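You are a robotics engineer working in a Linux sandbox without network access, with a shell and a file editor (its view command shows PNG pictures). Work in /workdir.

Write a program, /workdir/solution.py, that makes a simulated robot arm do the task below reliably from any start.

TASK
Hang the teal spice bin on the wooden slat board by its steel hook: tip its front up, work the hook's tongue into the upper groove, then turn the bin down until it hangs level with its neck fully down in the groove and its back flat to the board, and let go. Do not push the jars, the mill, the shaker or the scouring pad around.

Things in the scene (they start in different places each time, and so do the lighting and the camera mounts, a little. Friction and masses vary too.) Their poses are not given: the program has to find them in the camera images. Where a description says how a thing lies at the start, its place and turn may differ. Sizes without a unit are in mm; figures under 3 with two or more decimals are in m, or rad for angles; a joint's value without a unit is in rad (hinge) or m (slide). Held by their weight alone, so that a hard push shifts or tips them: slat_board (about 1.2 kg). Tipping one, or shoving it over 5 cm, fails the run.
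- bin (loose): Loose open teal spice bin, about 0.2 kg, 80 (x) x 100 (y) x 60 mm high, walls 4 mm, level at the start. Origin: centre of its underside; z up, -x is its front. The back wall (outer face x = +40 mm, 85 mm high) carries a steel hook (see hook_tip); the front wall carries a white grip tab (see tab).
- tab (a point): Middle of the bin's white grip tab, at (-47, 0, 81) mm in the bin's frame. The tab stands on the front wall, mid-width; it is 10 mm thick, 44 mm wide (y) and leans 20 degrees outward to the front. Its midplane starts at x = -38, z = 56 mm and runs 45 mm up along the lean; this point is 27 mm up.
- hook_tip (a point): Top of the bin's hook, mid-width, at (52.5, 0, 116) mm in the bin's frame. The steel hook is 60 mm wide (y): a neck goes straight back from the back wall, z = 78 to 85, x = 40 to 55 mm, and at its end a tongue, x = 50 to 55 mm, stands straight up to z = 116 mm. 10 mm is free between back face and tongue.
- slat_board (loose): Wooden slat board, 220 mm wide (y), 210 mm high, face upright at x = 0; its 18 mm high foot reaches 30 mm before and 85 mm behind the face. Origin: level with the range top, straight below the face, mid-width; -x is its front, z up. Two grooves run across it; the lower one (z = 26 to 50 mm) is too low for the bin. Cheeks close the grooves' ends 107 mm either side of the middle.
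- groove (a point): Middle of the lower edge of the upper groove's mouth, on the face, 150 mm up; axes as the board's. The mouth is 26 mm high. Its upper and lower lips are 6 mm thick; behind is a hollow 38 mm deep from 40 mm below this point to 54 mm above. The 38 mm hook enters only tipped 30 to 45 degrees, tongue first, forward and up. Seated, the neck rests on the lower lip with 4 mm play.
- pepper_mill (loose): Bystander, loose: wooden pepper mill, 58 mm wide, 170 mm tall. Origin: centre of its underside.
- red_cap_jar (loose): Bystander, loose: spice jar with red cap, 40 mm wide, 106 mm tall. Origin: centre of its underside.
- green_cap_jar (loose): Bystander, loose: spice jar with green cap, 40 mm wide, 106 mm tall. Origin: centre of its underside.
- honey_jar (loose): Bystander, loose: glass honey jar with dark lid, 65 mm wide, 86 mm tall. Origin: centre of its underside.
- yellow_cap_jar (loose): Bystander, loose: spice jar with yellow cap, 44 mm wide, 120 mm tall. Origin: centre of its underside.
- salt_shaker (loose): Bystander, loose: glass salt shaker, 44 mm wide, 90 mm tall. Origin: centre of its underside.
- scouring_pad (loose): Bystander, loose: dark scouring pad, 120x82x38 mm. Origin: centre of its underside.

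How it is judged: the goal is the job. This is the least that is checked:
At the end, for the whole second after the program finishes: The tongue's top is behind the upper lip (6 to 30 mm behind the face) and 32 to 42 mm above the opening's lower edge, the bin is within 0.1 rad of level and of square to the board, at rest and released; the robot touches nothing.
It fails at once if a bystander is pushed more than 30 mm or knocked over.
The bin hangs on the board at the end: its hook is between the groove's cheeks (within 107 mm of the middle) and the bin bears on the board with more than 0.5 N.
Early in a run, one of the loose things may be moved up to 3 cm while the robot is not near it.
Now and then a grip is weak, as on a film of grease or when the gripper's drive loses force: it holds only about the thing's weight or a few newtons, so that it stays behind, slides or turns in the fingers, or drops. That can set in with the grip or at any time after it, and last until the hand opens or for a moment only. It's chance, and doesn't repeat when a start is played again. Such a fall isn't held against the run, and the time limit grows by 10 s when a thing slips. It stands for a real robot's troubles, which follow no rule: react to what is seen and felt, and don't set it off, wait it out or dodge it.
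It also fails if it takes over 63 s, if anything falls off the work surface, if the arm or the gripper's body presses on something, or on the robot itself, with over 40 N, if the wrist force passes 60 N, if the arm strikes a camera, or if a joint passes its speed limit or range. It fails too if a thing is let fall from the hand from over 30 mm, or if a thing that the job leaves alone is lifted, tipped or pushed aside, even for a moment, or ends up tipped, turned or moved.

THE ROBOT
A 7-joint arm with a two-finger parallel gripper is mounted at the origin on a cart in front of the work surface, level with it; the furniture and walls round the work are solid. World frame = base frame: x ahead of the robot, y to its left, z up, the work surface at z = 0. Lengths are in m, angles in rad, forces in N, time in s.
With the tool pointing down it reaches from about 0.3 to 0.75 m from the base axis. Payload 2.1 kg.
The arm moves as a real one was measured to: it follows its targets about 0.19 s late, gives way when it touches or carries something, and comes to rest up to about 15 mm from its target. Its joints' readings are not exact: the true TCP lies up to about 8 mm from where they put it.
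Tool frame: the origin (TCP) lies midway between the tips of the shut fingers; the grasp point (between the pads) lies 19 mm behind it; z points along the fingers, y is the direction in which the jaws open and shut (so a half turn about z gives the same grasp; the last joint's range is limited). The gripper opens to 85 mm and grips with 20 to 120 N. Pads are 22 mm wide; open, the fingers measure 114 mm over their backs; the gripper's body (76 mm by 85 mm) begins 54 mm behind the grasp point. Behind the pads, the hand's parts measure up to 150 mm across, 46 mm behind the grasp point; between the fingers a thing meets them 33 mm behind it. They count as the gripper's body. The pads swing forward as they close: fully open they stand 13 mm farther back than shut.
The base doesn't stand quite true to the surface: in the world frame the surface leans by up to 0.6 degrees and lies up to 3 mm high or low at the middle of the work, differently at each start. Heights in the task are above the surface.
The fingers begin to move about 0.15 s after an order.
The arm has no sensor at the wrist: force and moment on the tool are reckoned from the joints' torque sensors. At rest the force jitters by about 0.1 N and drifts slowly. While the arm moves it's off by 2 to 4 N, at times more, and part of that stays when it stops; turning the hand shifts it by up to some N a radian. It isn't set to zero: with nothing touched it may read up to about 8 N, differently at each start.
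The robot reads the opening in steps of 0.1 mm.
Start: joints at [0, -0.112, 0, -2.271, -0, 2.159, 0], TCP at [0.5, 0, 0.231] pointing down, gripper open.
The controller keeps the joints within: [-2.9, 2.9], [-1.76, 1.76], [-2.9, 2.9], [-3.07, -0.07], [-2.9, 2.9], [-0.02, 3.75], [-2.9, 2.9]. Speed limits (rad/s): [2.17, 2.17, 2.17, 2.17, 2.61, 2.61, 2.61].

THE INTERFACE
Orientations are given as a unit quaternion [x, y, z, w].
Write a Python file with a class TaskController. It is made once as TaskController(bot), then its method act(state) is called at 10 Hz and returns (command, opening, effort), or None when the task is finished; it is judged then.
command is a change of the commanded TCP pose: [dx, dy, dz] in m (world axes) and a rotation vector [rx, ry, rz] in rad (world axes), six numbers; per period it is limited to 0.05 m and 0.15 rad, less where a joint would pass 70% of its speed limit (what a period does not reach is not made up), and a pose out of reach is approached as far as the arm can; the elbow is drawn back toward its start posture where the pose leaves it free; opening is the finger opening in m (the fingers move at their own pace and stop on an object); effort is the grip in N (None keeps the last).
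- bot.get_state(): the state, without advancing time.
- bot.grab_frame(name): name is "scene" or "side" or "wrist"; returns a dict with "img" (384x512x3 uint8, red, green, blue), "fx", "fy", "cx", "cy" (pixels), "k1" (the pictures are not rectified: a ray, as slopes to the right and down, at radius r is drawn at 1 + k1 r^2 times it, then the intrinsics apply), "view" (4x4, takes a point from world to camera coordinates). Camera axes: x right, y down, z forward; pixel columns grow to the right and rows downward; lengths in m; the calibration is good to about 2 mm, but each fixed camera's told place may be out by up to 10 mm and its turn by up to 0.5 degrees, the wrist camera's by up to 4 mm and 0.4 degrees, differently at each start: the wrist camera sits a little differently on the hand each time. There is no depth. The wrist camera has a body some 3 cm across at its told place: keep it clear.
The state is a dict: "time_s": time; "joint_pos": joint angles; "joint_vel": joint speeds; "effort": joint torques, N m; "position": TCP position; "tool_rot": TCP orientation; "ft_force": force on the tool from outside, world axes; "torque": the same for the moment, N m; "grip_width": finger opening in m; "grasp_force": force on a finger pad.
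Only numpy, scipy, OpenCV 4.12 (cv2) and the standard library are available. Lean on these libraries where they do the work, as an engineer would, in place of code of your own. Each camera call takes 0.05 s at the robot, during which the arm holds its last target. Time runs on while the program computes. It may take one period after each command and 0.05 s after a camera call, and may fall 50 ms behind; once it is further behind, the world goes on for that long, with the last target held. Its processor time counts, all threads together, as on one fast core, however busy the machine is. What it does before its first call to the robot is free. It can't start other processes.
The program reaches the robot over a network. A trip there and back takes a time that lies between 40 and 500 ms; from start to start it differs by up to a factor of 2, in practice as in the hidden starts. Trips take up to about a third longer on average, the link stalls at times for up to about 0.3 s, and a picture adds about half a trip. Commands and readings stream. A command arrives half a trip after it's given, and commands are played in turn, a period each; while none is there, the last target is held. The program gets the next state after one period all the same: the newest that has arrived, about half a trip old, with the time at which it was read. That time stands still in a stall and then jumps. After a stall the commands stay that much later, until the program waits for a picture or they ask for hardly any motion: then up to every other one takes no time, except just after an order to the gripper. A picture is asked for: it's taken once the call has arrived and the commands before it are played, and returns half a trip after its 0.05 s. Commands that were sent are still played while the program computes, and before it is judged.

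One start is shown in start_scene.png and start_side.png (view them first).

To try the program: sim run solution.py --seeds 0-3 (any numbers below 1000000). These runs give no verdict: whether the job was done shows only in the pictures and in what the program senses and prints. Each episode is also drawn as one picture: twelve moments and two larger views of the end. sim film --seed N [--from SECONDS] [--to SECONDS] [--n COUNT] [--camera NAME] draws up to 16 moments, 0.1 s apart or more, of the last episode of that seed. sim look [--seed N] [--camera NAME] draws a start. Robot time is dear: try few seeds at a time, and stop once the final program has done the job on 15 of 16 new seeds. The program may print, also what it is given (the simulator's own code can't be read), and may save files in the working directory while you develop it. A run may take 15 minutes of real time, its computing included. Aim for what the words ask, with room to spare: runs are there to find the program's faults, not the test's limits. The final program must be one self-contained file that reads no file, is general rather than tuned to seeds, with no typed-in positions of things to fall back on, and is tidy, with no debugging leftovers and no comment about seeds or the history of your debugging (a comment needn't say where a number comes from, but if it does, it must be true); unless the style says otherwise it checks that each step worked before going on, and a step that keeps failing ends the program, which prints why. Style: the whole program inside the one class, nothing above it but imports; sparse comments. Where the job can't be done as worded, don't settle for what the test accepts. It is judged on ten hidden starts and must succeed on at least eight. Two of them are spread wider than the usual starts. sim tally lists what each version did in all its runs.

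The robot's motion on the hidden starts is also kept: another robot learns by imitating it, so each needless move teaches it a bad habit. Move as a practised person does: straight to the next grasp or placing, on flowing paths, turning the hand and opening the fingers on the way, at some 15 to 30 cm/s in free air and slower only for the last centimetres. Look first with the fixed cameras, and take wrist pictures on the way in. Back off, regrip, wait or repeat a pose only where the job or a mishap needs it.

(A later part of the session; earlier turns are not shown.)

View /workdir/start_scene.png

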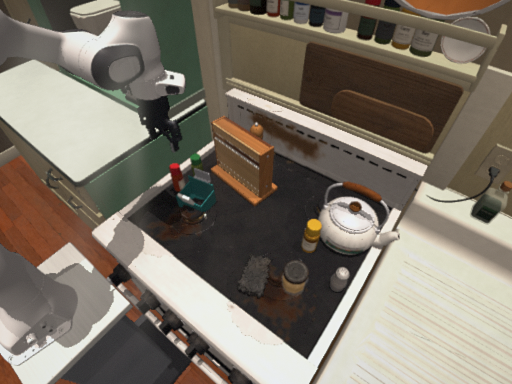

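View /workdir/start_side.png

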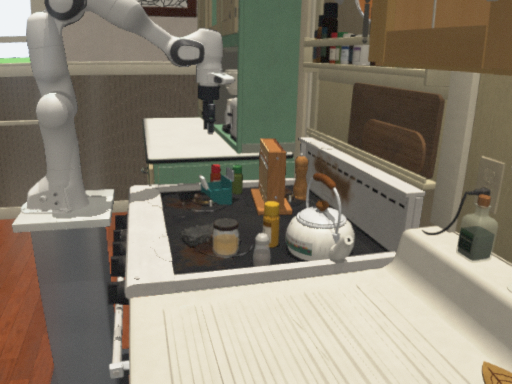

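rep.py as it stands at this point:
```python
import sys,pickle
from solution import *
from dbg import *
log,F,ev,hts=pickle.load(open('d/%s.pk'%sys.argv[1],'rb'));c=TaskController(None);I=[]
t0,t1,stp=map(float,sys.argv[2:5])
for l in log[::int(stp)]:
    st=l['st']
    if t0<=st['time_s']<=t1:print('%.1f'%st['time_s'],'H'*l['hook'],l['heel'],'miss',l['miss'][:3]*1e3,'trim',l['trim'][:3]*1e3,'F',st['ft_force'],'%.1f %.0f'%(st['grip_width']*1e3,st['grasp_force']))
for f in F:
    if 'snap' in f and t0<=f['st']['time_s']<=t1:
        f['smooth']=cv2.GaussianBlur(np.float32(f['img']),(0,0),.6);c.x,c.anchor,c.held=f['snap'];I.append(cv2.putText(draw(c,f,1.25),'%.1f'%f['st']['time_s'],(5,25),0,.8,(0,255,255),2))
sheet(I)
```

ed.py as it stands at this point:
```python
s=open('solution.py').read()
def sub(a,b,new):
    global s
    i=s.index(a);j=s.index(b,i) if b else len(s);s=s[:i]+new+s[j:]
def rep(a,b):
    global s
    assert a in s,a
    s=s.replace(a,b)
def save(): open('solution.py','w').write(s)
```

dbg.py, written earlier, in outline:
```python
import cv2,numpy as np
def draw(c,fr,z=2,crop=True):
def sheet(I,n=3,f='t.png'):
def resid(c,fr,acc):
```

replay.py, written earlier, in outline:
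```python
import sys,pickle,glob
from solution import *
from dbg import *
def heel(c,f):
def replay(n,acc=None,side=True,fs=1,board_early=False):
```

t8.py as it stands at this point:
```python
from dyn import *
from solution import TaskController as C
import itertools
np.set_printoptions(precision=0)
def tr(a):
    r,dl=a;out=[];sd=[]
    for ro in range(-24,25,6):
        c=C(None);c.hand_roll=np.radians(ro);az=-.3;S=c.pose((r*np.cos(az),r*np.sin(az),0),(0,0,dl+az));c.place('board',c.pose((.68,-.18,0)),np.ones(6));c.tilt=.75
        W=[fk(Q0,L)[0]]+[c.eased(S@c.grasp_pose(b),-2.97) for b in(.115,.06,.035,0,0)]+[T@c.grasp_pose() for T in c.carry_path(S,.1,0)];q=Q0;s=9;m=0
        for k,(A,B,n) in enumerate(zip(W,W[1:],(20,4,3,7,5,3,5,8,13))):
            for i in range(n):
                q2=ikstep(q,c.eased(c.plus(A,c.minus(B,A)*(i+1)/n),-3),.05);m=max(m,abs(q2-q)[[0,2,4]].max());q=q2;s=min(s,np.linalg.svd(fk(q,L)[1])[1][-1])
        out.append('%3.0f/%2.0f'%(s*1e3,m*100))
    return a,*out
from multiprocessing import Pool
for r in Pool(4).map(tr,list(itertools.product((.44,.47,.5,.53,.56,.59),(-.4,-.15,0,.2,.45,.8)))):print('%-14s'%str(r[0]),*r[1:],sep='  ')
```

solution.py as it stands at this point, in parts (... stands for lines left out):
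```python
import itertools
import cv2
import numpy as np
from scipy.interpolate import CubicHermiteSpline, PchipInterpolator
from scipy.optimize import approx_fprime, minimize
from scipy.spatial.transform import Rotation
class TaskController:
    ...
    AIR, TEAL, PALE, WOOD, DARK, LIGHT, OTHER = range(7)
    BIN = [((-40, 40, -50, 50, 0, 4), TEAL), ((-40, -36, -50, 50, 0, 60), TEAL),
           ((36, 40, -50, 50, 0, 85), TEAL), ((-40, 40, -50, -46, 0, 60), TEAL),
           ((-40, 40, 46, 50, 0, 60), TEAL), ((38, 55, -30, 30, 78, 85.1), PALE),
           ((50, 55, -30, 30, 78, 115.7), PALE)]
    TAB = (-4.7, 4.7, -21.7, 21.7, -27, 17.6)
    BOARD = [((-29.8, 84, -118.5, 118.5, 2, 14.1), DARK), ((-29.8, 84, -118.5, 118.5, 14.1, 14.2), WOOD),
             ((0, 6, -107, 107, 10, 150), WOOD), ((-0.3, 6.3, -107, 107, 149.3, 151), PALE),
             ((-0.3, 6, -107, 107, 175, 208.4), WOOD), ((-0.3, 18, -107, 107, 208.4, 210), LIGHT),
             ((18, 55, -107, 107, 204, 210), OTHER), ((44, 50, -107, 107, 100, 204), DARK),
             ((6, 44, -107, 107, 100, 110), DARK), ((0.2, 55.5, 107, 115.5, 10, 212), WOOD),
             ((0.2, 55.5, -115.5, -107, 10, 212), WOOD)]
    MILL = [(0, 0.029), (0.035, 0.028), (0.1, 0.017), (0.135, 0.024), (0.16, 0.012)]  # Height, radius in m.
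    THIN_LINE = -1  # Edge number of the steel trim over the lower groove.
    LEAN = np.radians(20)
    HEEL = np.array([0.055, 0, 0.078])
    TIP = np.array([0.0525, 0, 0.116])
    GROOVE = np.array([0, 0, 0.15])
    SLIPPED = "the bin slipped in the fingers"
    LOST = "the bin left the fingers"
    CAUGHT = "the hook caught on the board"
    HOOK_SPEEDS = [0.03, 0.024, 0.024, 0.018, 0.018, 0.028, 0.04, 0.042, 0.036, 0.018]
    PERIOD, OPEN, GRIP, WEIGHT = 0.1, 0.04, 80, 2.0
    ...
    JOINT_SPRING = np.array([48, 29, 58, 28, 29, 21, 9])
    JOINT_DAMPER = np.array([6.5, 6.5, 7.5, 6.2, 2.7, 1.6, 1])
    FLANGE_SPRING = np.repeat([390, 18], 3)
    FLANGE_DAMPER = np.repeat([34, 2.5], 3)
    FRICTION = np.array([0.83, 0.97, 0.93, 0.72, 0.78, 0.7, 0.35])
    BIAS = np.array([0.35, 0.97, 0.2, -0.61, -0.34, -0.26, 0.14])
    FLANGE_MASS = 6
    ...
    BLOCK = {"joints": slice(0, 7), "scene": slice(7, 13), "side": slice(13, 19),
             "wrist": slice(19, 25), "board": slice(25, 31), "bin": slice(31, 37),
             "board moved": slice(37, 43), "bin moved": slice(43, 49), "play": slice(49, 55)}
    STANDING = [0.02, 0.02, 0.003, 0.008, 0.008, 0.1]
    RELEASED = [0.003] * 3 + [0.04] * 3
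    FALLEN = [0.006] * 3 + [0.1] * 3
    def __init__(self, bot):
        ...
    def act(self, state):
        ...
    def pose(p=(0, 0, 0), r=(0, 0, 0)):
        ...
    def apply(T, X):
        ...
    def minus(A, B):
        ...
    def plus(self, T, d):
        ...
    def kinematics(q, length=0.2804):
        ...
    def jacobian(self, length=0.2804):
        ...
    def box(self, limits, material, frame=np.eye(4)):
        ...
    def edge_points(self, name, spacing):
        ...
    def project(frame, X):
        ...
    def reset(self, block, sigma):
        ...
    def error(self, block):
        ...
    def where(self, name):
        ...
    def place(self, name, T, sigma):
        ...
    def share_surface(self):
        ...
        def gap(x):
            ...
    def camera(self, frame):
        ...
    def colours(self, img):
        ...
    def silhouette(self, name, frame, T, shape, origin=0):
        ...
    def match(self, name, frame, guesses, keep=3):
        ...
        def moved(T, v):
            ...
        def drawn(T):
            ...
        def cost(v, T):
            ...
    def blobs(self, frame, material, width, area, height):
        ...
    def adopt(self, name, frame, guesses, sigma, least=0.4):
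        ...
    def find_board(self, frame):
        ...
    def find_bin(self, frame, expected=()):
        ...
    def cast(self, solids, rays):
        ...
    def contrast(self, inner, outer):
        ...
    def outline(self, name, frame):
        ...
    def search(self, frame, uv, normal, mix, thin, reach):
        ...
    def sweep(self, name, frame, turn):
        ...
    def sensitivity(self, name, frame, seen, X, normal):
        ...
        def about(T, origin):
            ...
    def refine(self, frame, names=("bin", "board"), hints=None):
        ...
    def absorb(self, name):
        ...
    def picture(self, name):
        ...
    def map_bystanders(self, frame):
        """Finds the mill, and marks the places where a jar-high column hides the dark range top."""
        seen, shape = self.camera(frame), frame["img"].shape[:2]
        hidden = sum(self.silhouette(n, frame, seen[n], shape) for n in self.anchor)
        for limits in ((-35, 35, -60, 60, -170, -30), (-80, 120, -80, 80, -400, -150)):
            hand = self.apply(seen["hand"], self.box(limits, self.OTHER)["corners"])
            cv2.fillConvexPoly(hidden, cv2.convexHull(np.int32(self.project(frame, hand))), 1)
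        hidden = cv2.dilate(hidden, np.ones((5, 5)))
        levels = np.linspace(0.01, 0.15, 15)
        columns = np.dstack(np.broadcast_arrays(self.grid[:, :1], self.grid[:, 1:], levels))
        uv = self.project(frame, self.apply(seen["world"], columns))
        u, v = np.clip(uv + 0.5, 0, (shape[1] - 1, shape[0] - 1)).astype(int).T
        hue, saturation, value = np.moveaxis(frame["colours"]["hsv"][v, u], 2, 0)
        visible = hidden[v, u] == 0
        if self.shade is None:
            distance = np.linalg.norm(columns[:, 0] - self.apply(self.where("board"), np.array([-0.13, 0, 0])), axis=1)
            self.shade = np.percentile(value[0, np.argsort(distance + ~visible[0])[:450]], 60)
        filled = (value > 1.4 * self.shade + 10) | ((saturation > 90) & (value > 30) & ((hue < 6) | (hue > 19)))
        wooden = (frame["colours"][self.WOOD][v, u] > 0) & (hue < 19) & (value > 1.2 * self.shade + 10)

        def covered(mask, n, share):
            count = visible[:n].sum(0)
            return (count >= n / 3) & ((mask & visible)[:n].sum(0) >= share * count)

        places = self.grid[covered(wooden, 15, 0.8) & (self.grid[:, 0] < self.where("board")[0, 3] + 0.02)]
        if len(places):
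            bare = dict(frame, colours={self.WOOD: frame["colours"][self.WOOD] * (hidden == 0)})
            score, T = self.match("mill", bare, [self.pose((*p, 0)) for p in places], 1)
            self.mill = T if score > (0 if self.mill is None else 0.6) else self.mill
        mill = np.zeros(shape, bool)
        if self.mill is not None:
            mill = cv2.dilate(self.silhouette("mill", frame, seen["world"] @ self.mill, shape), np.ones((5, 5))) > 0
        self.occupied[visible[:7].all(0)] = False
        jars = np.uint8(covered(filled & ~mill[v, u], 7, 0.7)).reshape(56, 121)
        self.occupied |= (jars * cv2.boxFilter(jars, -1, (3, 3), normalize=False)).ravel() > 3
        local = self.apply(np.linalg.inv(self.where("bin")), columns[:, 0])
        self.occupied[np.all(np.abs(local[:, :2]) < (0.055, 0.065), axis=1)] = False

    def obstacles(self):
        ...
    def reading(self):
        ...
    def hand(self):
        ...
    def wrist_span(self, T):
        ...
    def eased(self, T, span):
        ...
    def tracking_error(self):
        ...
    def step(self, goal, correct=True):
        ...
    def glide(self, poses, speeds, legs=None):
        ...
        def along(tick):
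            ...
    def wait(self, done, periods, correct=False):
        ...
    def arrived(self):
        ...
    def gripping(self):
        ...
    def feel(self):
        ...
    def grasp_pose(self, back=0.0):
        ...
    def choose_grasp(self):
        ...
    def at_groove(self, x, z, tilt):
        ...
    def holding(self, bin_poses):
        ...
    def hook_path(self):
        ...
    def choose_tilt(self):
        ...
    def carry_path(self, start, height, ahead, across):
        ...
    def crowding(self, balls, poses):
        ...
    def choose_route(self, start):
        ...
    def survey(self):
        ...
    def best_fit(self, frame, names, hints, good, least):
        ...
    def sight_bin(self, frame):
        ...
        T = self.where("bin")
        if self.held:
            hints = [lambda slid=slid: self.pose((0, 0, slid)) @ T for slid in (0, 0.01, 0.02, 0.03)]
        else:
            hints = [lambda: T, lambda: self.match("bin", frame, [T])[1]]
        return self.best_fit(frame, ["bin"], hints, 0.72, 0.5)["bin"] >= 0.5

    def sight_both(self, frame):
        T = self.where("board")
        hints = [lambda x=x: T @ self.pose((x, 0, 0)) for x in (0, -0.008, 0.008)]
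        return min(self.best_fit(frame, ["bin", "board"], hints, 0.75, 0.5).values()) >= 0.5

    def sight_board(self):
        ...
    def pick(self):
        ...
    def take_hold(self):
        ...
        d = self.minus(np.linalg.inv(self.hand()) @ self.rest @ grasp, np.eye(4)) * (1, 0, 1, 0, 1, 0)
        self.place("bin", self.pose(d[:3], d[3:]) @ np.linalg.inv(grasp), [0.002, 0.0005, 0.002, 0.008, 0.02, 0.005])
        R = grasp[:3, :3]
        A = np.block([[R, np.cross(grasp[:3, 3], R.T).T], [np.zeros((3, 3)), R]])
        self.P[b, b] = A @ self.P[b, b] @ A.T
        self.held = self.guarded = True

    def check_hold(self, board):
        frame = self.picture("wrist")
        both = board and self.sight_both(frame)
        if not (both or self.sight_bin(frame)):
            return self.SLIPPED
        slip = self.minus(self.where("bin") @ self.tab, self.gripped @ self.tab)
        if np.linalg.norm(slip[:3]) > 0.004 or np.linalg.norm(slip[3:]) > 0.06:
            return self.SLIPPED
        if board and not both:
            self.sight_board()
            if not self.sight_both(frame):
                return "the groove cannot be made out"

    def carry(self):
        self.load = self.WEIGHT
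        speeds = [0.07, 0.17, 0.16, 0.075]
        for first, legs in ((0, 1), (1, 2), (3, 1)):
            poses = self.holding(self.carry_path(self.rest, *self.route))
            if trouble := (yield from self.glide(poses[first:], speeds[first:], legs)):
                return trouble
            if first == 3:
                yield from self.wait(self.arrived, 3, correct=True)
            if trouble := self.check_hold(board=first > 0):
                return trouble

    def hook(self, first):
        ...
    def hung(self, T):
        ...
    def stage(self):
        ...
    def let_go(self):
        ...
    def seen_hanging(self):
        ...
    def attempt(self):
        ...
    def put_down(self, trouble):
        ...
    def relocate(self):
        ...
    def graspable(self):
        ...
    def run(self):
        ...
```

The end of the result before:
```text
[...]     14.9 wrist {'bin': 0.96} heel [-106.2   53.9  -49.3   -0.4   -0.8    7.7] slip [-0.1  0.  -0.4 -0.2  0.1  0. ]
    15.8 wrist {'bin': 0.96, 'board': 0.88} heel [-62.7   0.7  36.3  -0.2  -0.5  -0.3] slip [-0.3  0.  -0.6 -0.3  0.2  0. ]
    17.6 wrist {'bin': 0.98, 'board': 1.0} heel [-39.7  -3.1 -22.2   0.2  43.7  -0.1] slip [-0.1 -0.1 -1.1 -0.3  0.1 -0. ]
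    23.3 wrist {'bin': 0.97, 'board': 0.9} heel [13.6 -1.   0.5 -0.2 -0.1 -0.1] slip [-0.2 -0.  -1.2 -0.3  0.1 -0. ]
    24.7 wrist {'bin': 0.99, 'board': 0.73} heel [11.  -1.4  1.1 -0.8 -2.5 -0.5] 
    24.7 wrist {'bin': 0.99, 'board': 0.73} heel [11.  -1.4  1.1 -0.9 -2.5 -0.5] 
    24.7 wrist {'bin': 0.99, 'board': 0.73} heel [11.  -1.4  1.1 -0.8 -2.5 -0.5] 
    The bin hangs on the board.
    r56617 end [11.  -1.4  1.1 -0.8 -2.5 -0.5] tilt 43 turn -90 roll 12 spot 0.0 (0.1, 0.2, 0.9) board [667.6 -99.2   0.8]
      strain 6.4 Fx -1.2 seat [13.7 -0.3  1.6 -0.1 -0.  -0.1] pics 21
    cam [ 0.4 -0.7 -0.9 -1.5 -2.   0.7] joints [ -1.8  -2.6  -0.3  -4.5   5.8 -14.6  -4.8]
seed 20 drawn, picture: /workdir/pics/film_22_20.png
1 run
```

```bash
cd /workdir && export OMP_NUM_THREADS=1; python3 rep.py r56617 0 12 1000 >/dev/null; sim film --seed 20 --from 8.1 --to 11.1 --n 16 --camera side; sim tally | tail -3
```

View /workdir/t.png

View /workdir/pics/part_2_20.png

```text
picture: /workdir/pics/part_2_20.png
version 9, dev.py: 1 runs, on seeds 10; peak wrist force 4 N, highest fall 40 mm, largest shift of a thing to be left alone 1 mm
version 10, dev.py: 1 runs, on seeds 20; peak wrist force 4 N, highest fall 67 mm, largest shift of a thing to be left alone 1 mm
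The program as it stands hasn't run.
```

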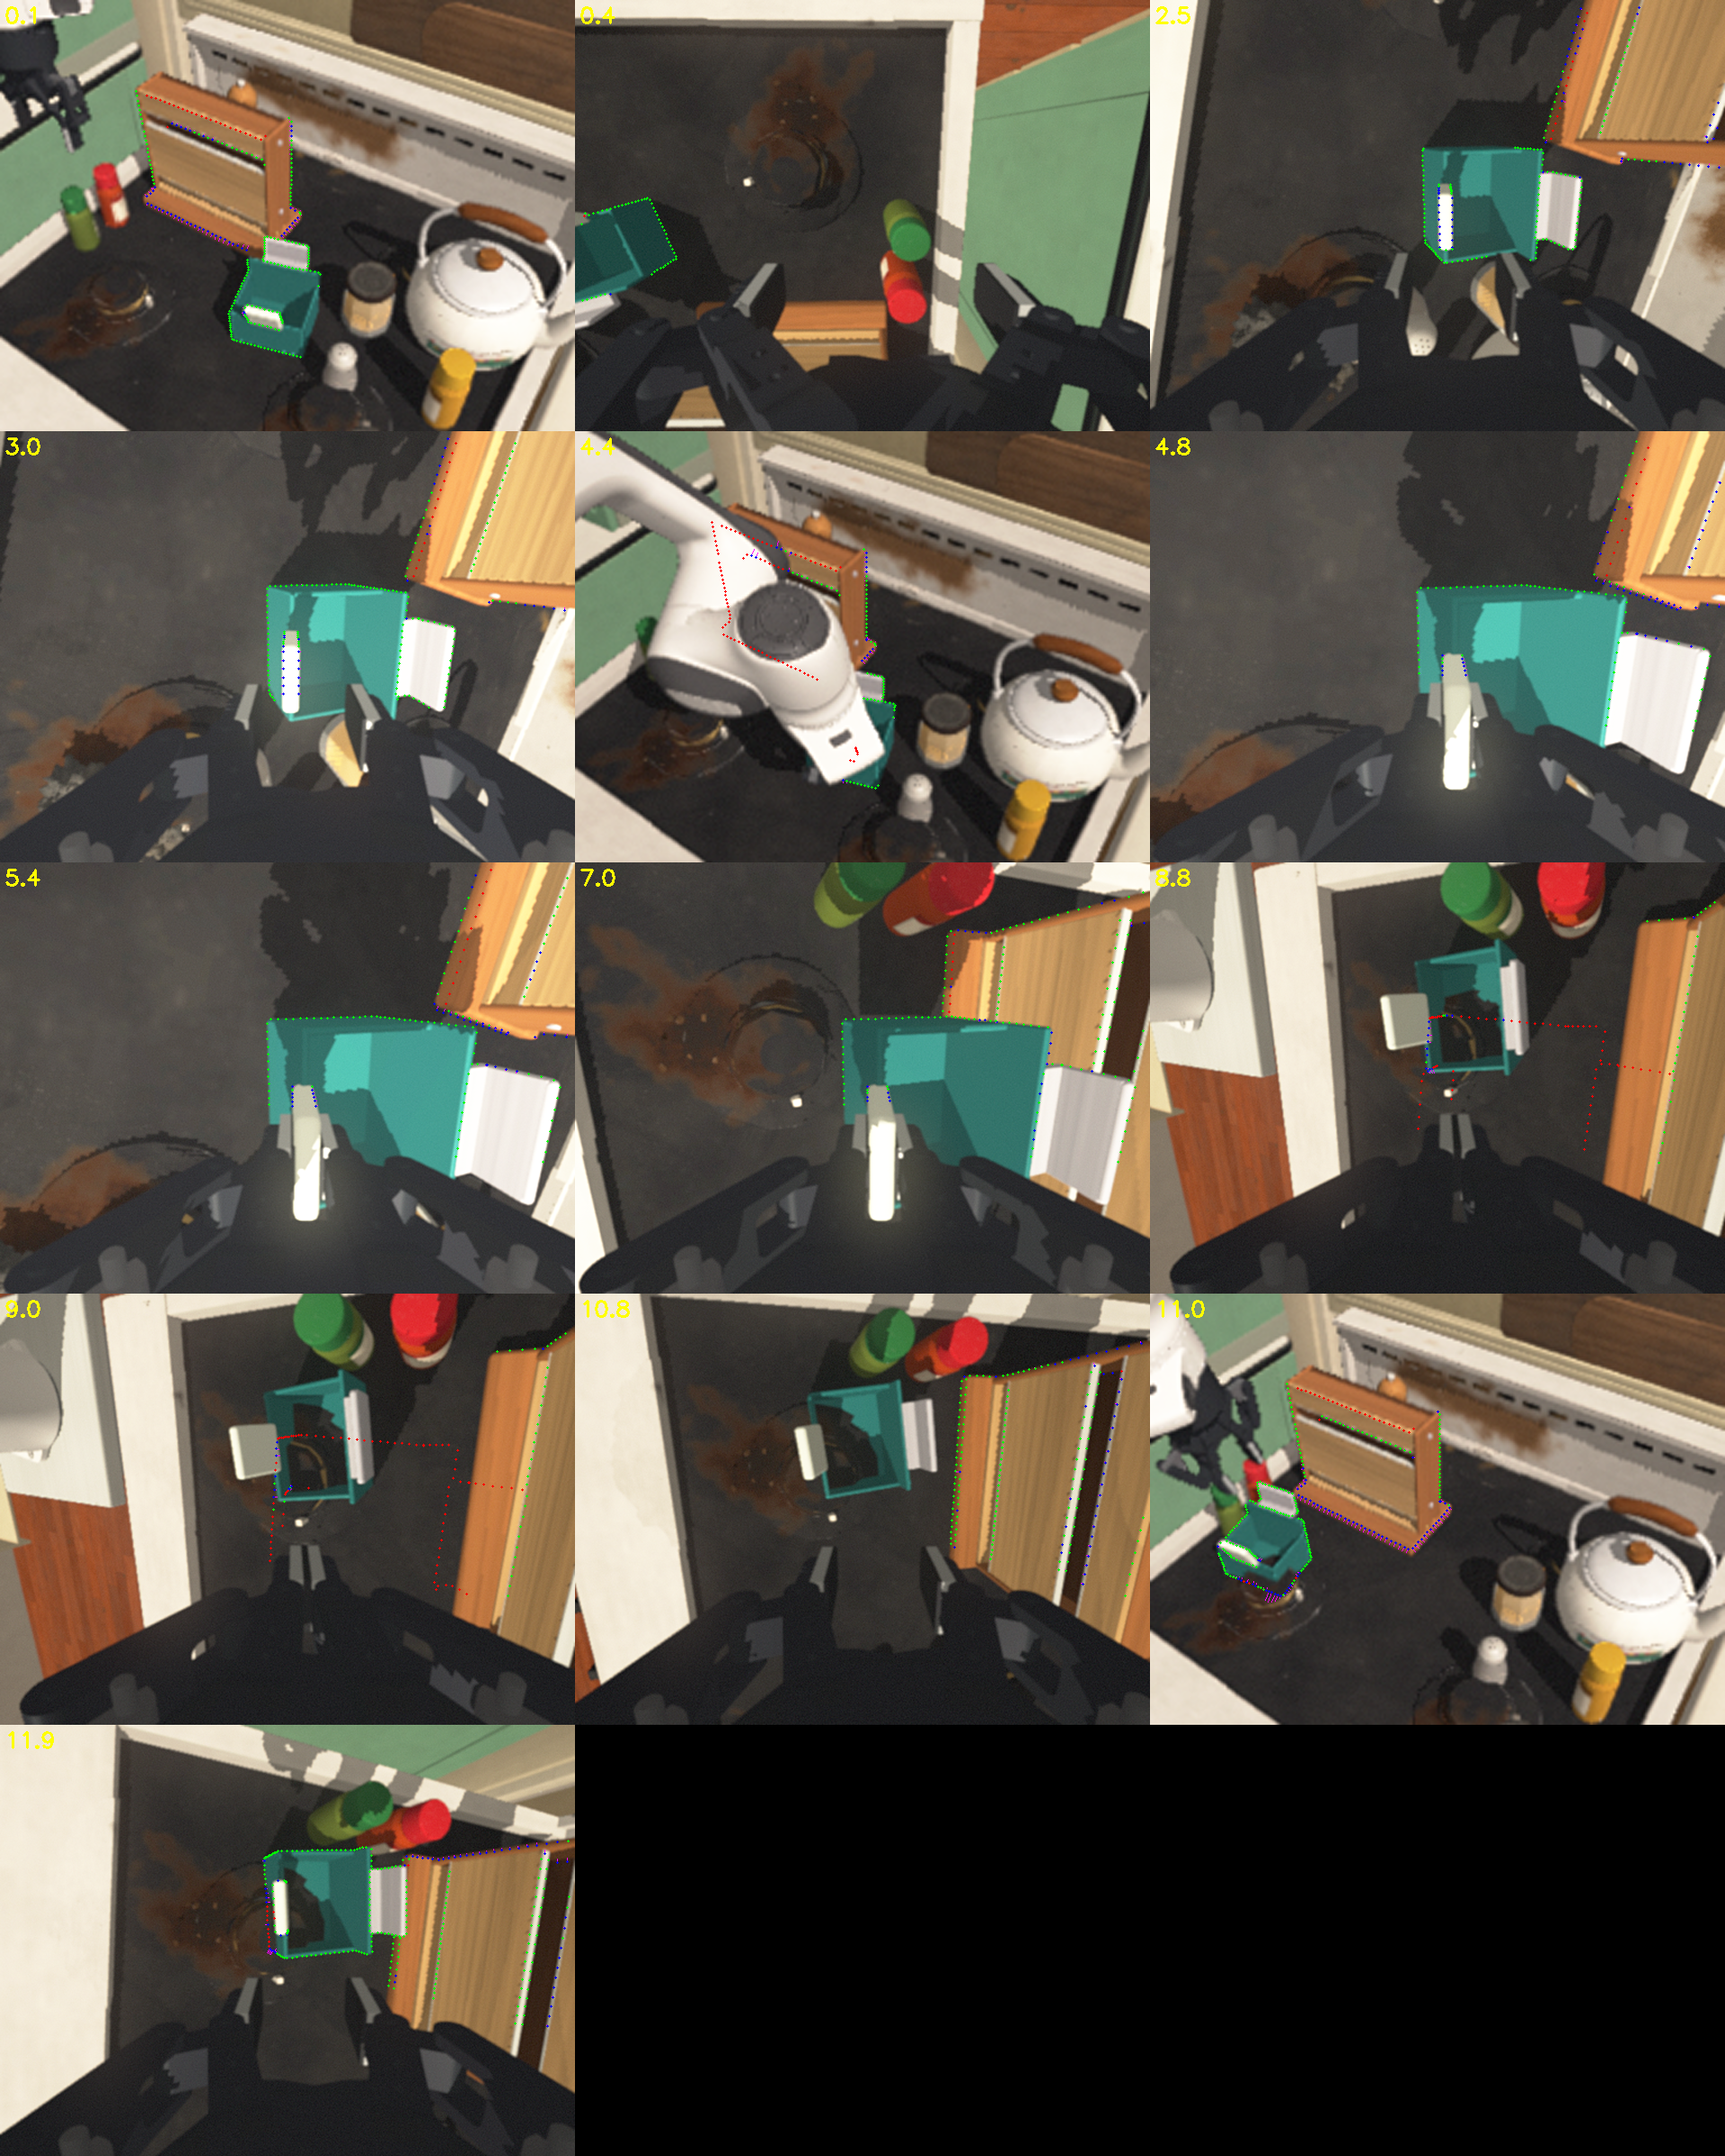

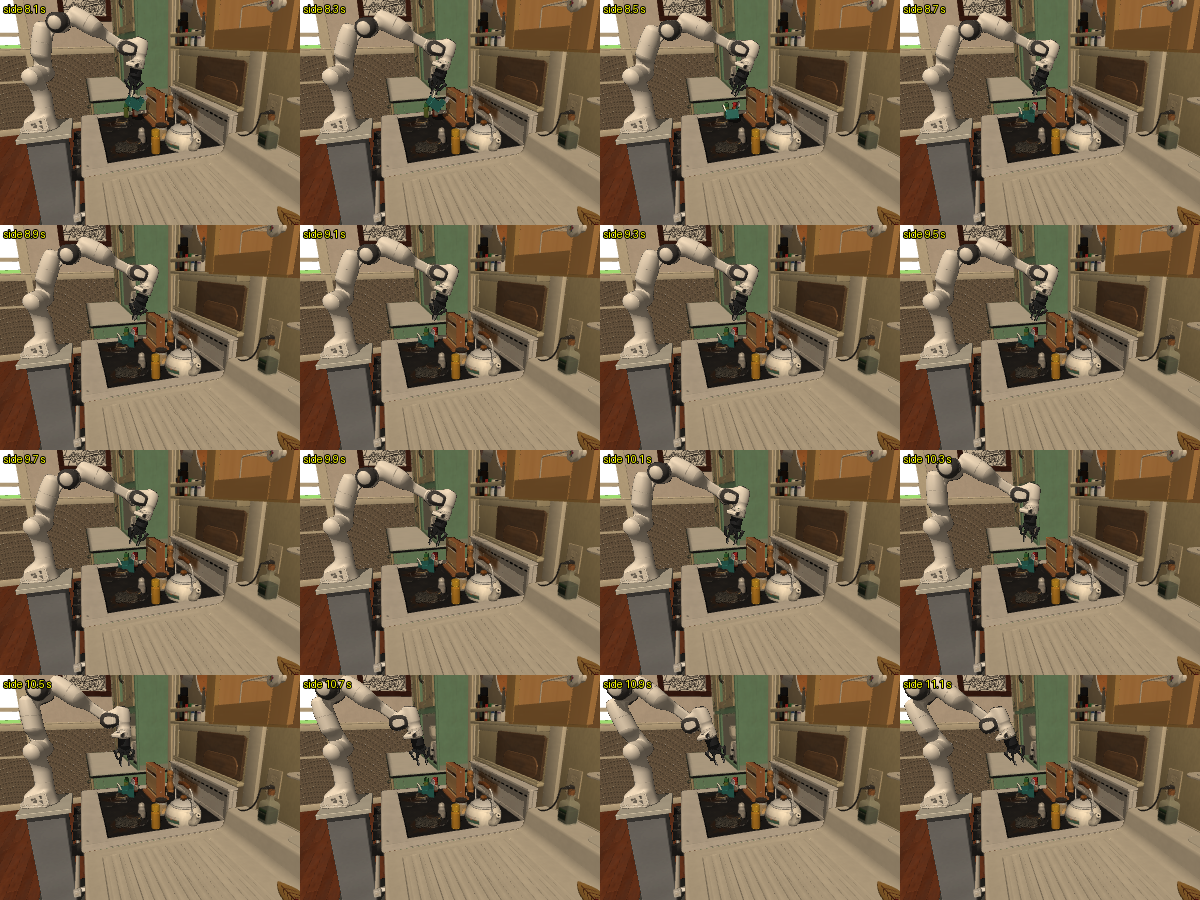

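```bash
cd /workdir && export OMP_NUM_THREADS=1 && python3 - <<'E'
from ed import *
sub("        for limits in ((-35, 35, -60, 60, -170, -30)","        hidden = cv2.dilate(hidden","""        hand = self.apply(seen["hand"], self.box((-35, 35, -60, 60, -170, -30), self.OTHER)["corners"])
        cv2.fillConvexPoly(hidden, cv2.convexHull(np.int32(self.project(frame, hand))), 1)
        arm = np.array([(seen["world"] @ self.kinematics(self.state["joint_pos"][:n], length)[0])[:3, 3]
                        for n, length in ((4, 0), (5, 0), (7, 0), (7, 0.08))])
        cv2.polylines(hidden, [np.int32(self.project(frame, arm))], False, 1, int(0.22 * frame["fx"] / arm[1, 2]))
""")
sub("    def sight_both","    def pick",'''    def sight_both(self, frame, wide=False):
        """Corrects both poses from a wrist picture. A wide search allows for a board that was moved unseen."""
        T = self.where("board")
        shifts = itertools.product([0, -0.008, 0.008] + wide * [-0.016, 0.016, -0.025, 0.025], [0] + wide * [-0.02, 0.02])
        hints = [lambda s=s: T @ self.pose((*s, 0)) for s in sorted(shifts, key=np.linalg.norm)]
        return min(self.best_fit(frame, ["bin", "board"], hints, 0.78, 0.5).values()) >= 0.5

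    def sight_board(self):
        """Checks from afar whether the board has been moved, unless the arm hides it."""
        frame, T = self.picture("scene"), self.where("board")
        self.best_fit(frame, ["board"], [lambda: T, lambda: self.sweep("board", frame, 0.24)], 0.85, 0.4)
        return frame

''')
rep("""    def check_hold(self, board):
        frame = self.picture("wrist")
        both = board and self.sight_both(frame)""","""    def check_hold(self, board, wide):
        frame = self.picture("wrist")
        both = board and self.sight_both(frame, wide)""")
rep("self.check_hold(board=first > 0)","self.check_hold(board=first > 0, wide=first == 1)")
save()
E
cat > t8.py <<'E'
import sys,pickle,glob,time
from solution import *
from dbg import *
from replay import heel
def prep(c,f): f['smooth']=cv2.GaussianBlur(np.float32(f['img']),(0,0),.6);f['colours']=c.colours(f['img'])
I=[]
rg=np.random.default_rng(0)
for n in sorted(glob.glob('d/r*.pk')):
    try: log,F,ev,_=pickle.load(open(n,'rb'))
    except EOFError: continue
    c=TaskController(None);[prep(c,f) for f in F]
    W=[f for f in F if f['name']=='wrist'];Hd=[f for f in W if f['snap'][2]]
    if len(Hd)<4: continue
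    c.state=F[0]['st'];c.find_bin(F[0]);c.find_board(F[0]);c.share_surface();c.map_bystanders(F[0])
    for f in W[:3]: c.sight_bin(f)
    f=[f for f in F if f['name']=='scene'][1];c.picture=lambda n:f;c.state=f['st'];B=c.where('board');c.sight_board();c.map_bystanders(f);c.choose_tilt();r=c.choose_route(c.where('bin'))
    print(n,'moved',c.minus(c.where('board'),B)*1e3,r,c.spot)
    im=f['img'][...,::-1].copy();V=c.camera(f)['world']
    if c.mill is not None: cv2.drawContours(im,cv2.findContours(c.silhouette('mill',f,V@c.mill,(384,512)),0,1)[0],-1,(255,0,255))
    im=cv2.resize(im[95:335,110:370],None,fx=1.8,fy=1.8)
    for g in c.grid[c.occupied]: cv2.circle(im,tuple(((c.project(f,c.apply(V,np.r_[g,0]))-(110,95))*1.8).astype(int).tolist()),1,(0,255,255),-1)
    I.append(im)
    c.rest=c.where('bin');L=[l for l in log if l['held']][0];c.hand_turn,c.hand_roll=L['grasp'];c.state=L['st'];c.take_hold()
    [c.sight_bin(f) for f in Hd[:2]];x,P,A=c.x.copy(),c.P.copy(),dict(c.anchor)
    for k in range(8):
        c.x,c.P,c.anchor=x.copy(),P.copy(),dict(A);a=rg.uniform(0,6.3);d=np.r_[np.cos(a),np.sin(a),0]*rg.uniform(.015,.03)*(k>0)
        c.anchor['board']=A['board']@c.pose(d,(0,0,rg.uniform(-.03,.03)*(k>0)));t=time.time();ok=c.sight_both(Hd[2],True);t=time.time()-t;ok2=c.sight_both(Hd[3]);s=c.camera(Hd[3])
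        h=np.r_[heel(c,Hd[3]),(np.linalg.inv(s['board'])@s['bin'])[1,3]*1e3]
        if k==0:h0=h
        print('   ',d[:2]*1e3,ok,ok2,h-h0,'%.2f'%t)
sheet(I,3)
E
python3 t8.py
```

View /workdir/t.png

```text
d/r56353.pk moved [13.  13.5  0.6  0.8 -0.1  2.6] (0.1, 0.3, 0.3) 0.0
    [-0. -0.] True True [0. 0. 0. 0.] 0.01
    [27.1  2.8] True True [-0.5 -0.5 -0.4 -0. ] 0.01
    [-20.2 -16.3] True True [-0.2 -0.4 -0.2 -0.4] 0.27
    [ 25.2 -10.4] True True [-0.5 -0.5 -0.3 -0.5] 0.13
    [  9.9 -12. ] True True [-0.3 -0.5 -0.3 -0.5] 0.10
    [12.5 25. ] True True [-0.4 -0.6 -0.3 -0.6] 0.09
    [-6.7 20.3] True True [-0.3 -0.6 -0.3 -0.6] 0.10
    [17.8 17.7] True True [-0.4 -0.6 -0.3 -0.7] 0.02
d/r56617.pk moved [0. 0. 0. 0. 0. 0.] (0.1, 0.3, 0.3) 0.0
    [-0. -0.] True False [0. 0. 0. 0.] 0.05
    [25.1 -2.6] True False [-2.2  0.1 -0.3  4.3] 0.32
    [ -7.6 -19.4] True False [-0.1 -0.5 -0.1 -0.5] 0.11
    [ -3.8 -22.6] True False [-0.6 -0.3 -0.1  0.9] 0.17
    [-28.2   2.3] True False [ 0.4 -0.7  0.  -0.4] 0.21
    [-14.9  18.3] True False [ 0.  -0.9 -0.  -0.5] 0.25
    [-16.5 -11.4] True False [ 0.  -0.5 -0.  -0.4] 0.27
    [ 14.4 -11.5] True False [-0.5 -0.7 -0.1 -0.8] 0.11
d/r56626.pk moved [19.7 -1.4  0.5  1.1  0.1  2.5] (0.1, 0.3, 0.3) 0.0
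    [0. 0.] True True [0. 0. 0. 0.] 0.01
    [ 1.8 28.1] True True [ 0.1  0.  -0.1 -1.1] 0.09
    [-9.  14.7] True True [ 0.1 -0.  -0.1 -1. ] 0.05
    [  5.5 -17.6] True True [ 0.2 -0.1 -0.1 -0.8] 0.10
    [-14.9  10. ] True True [ 0.2 -0.1 -0.1 -1. ] 0.05
    [-17.   -9.6] True True [ 0.2 -0.1 -0.  -0.8] 0.04
    [ 9.  27.7] True True [-0.   0.1 -0.1 -1.1] 0.09
    [19.2 15.1] True True [-0.1  0.1 -0.1 -1. ] 0.01
d/r56666.pk moved [-0.  -0.1 -0.1 -0.2  1.4 -0. ] (0.2, 0, 0) -0.069
    [-0.  0.] True True [0. 0. 0. 0.] 0.02
    [-21.7  10.8] True True [ 0.1  0.  -0.1 -0.8] 0.08
    [20.9 -6.6] True True [ 0.   0.3 -0.1 -1.1] 0.03
    [-22.9   0.2] True True [ 0.1  0.  -0.  -0.8] 0.08
    [-22.5  13.1] True True [ 0.1  0.1 -0.1 -1. ] 0.08
    [15.3 -6.7] True True [-0.   0.3 -0.1 -1.3] 0.02
    [ 26.7 -12.6] True True [ 0.1  0.2 -0.1 -1.1] 0.23
    [ 19.8 -22.2] True True [ 0.   0.2 -0.  -0.9] 0.11
d/r56671.pk moved [-14.7   8.6   0.4  -0.3  -0.6  -4. ] (0.1, 0.3, 0.3) -0.011499999999999996
    [0. 0.] False True [0. 0. 0. 0.] 0.01
    [ 10.  -19.8] False True [-4.7  2.2 -0.4 21.1] 0.02
    [  9.6 -27.2] False True [-4.3  2.  -0.4 28.7] 0.01
    [-20.9  -5.4] False False [22.5 -0.6 -0.  10.2] 0.07
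    [25.1  6.6] False True [-2.1  0.8 -0.2 -4.1] 0.03
    [25.4  4.6] False True [-1.7  0.6 -0.2 -0.4] 0.03
    [  1.4 -22.6] False True [-0.1 -0.2 -0.  26.2] 0.01
    [25.3 11.2] False True [ -2.2   0.9  -0.2 -10.1] 0.03
d/r56733.pk moved [-0.  -0.   0.   1.2 -1.5  0.9] (0.1, 0.3, 0.3) 0.0
    [-0.  0.] True True [0. 0. 0. 0.] 0.31
    [-17.4  -7.4] True True [-0.1  0.2 -0.1  0.1] 0.31
    [ 14.2 -11.7] True True [0.2 0.4 0.1 0.4] 0.30
    [-5.8 23.1] True True [0.3 0.2 0.1 0. ] 0.32
    [  8.9 -21.7] True True [0.4 0.4 0.2 0.5] 0.31
    [-23.4  14. ] True True [-0.1  0.2 -0.1 -1.5] 0.31
    [19.9 -4.9] True True [ 0.3  0.3  0.1 -0.9] 0.31
    [-22.9 -15.7] True True [-0.1  0.2 -0.1  0.8] 0.32
```

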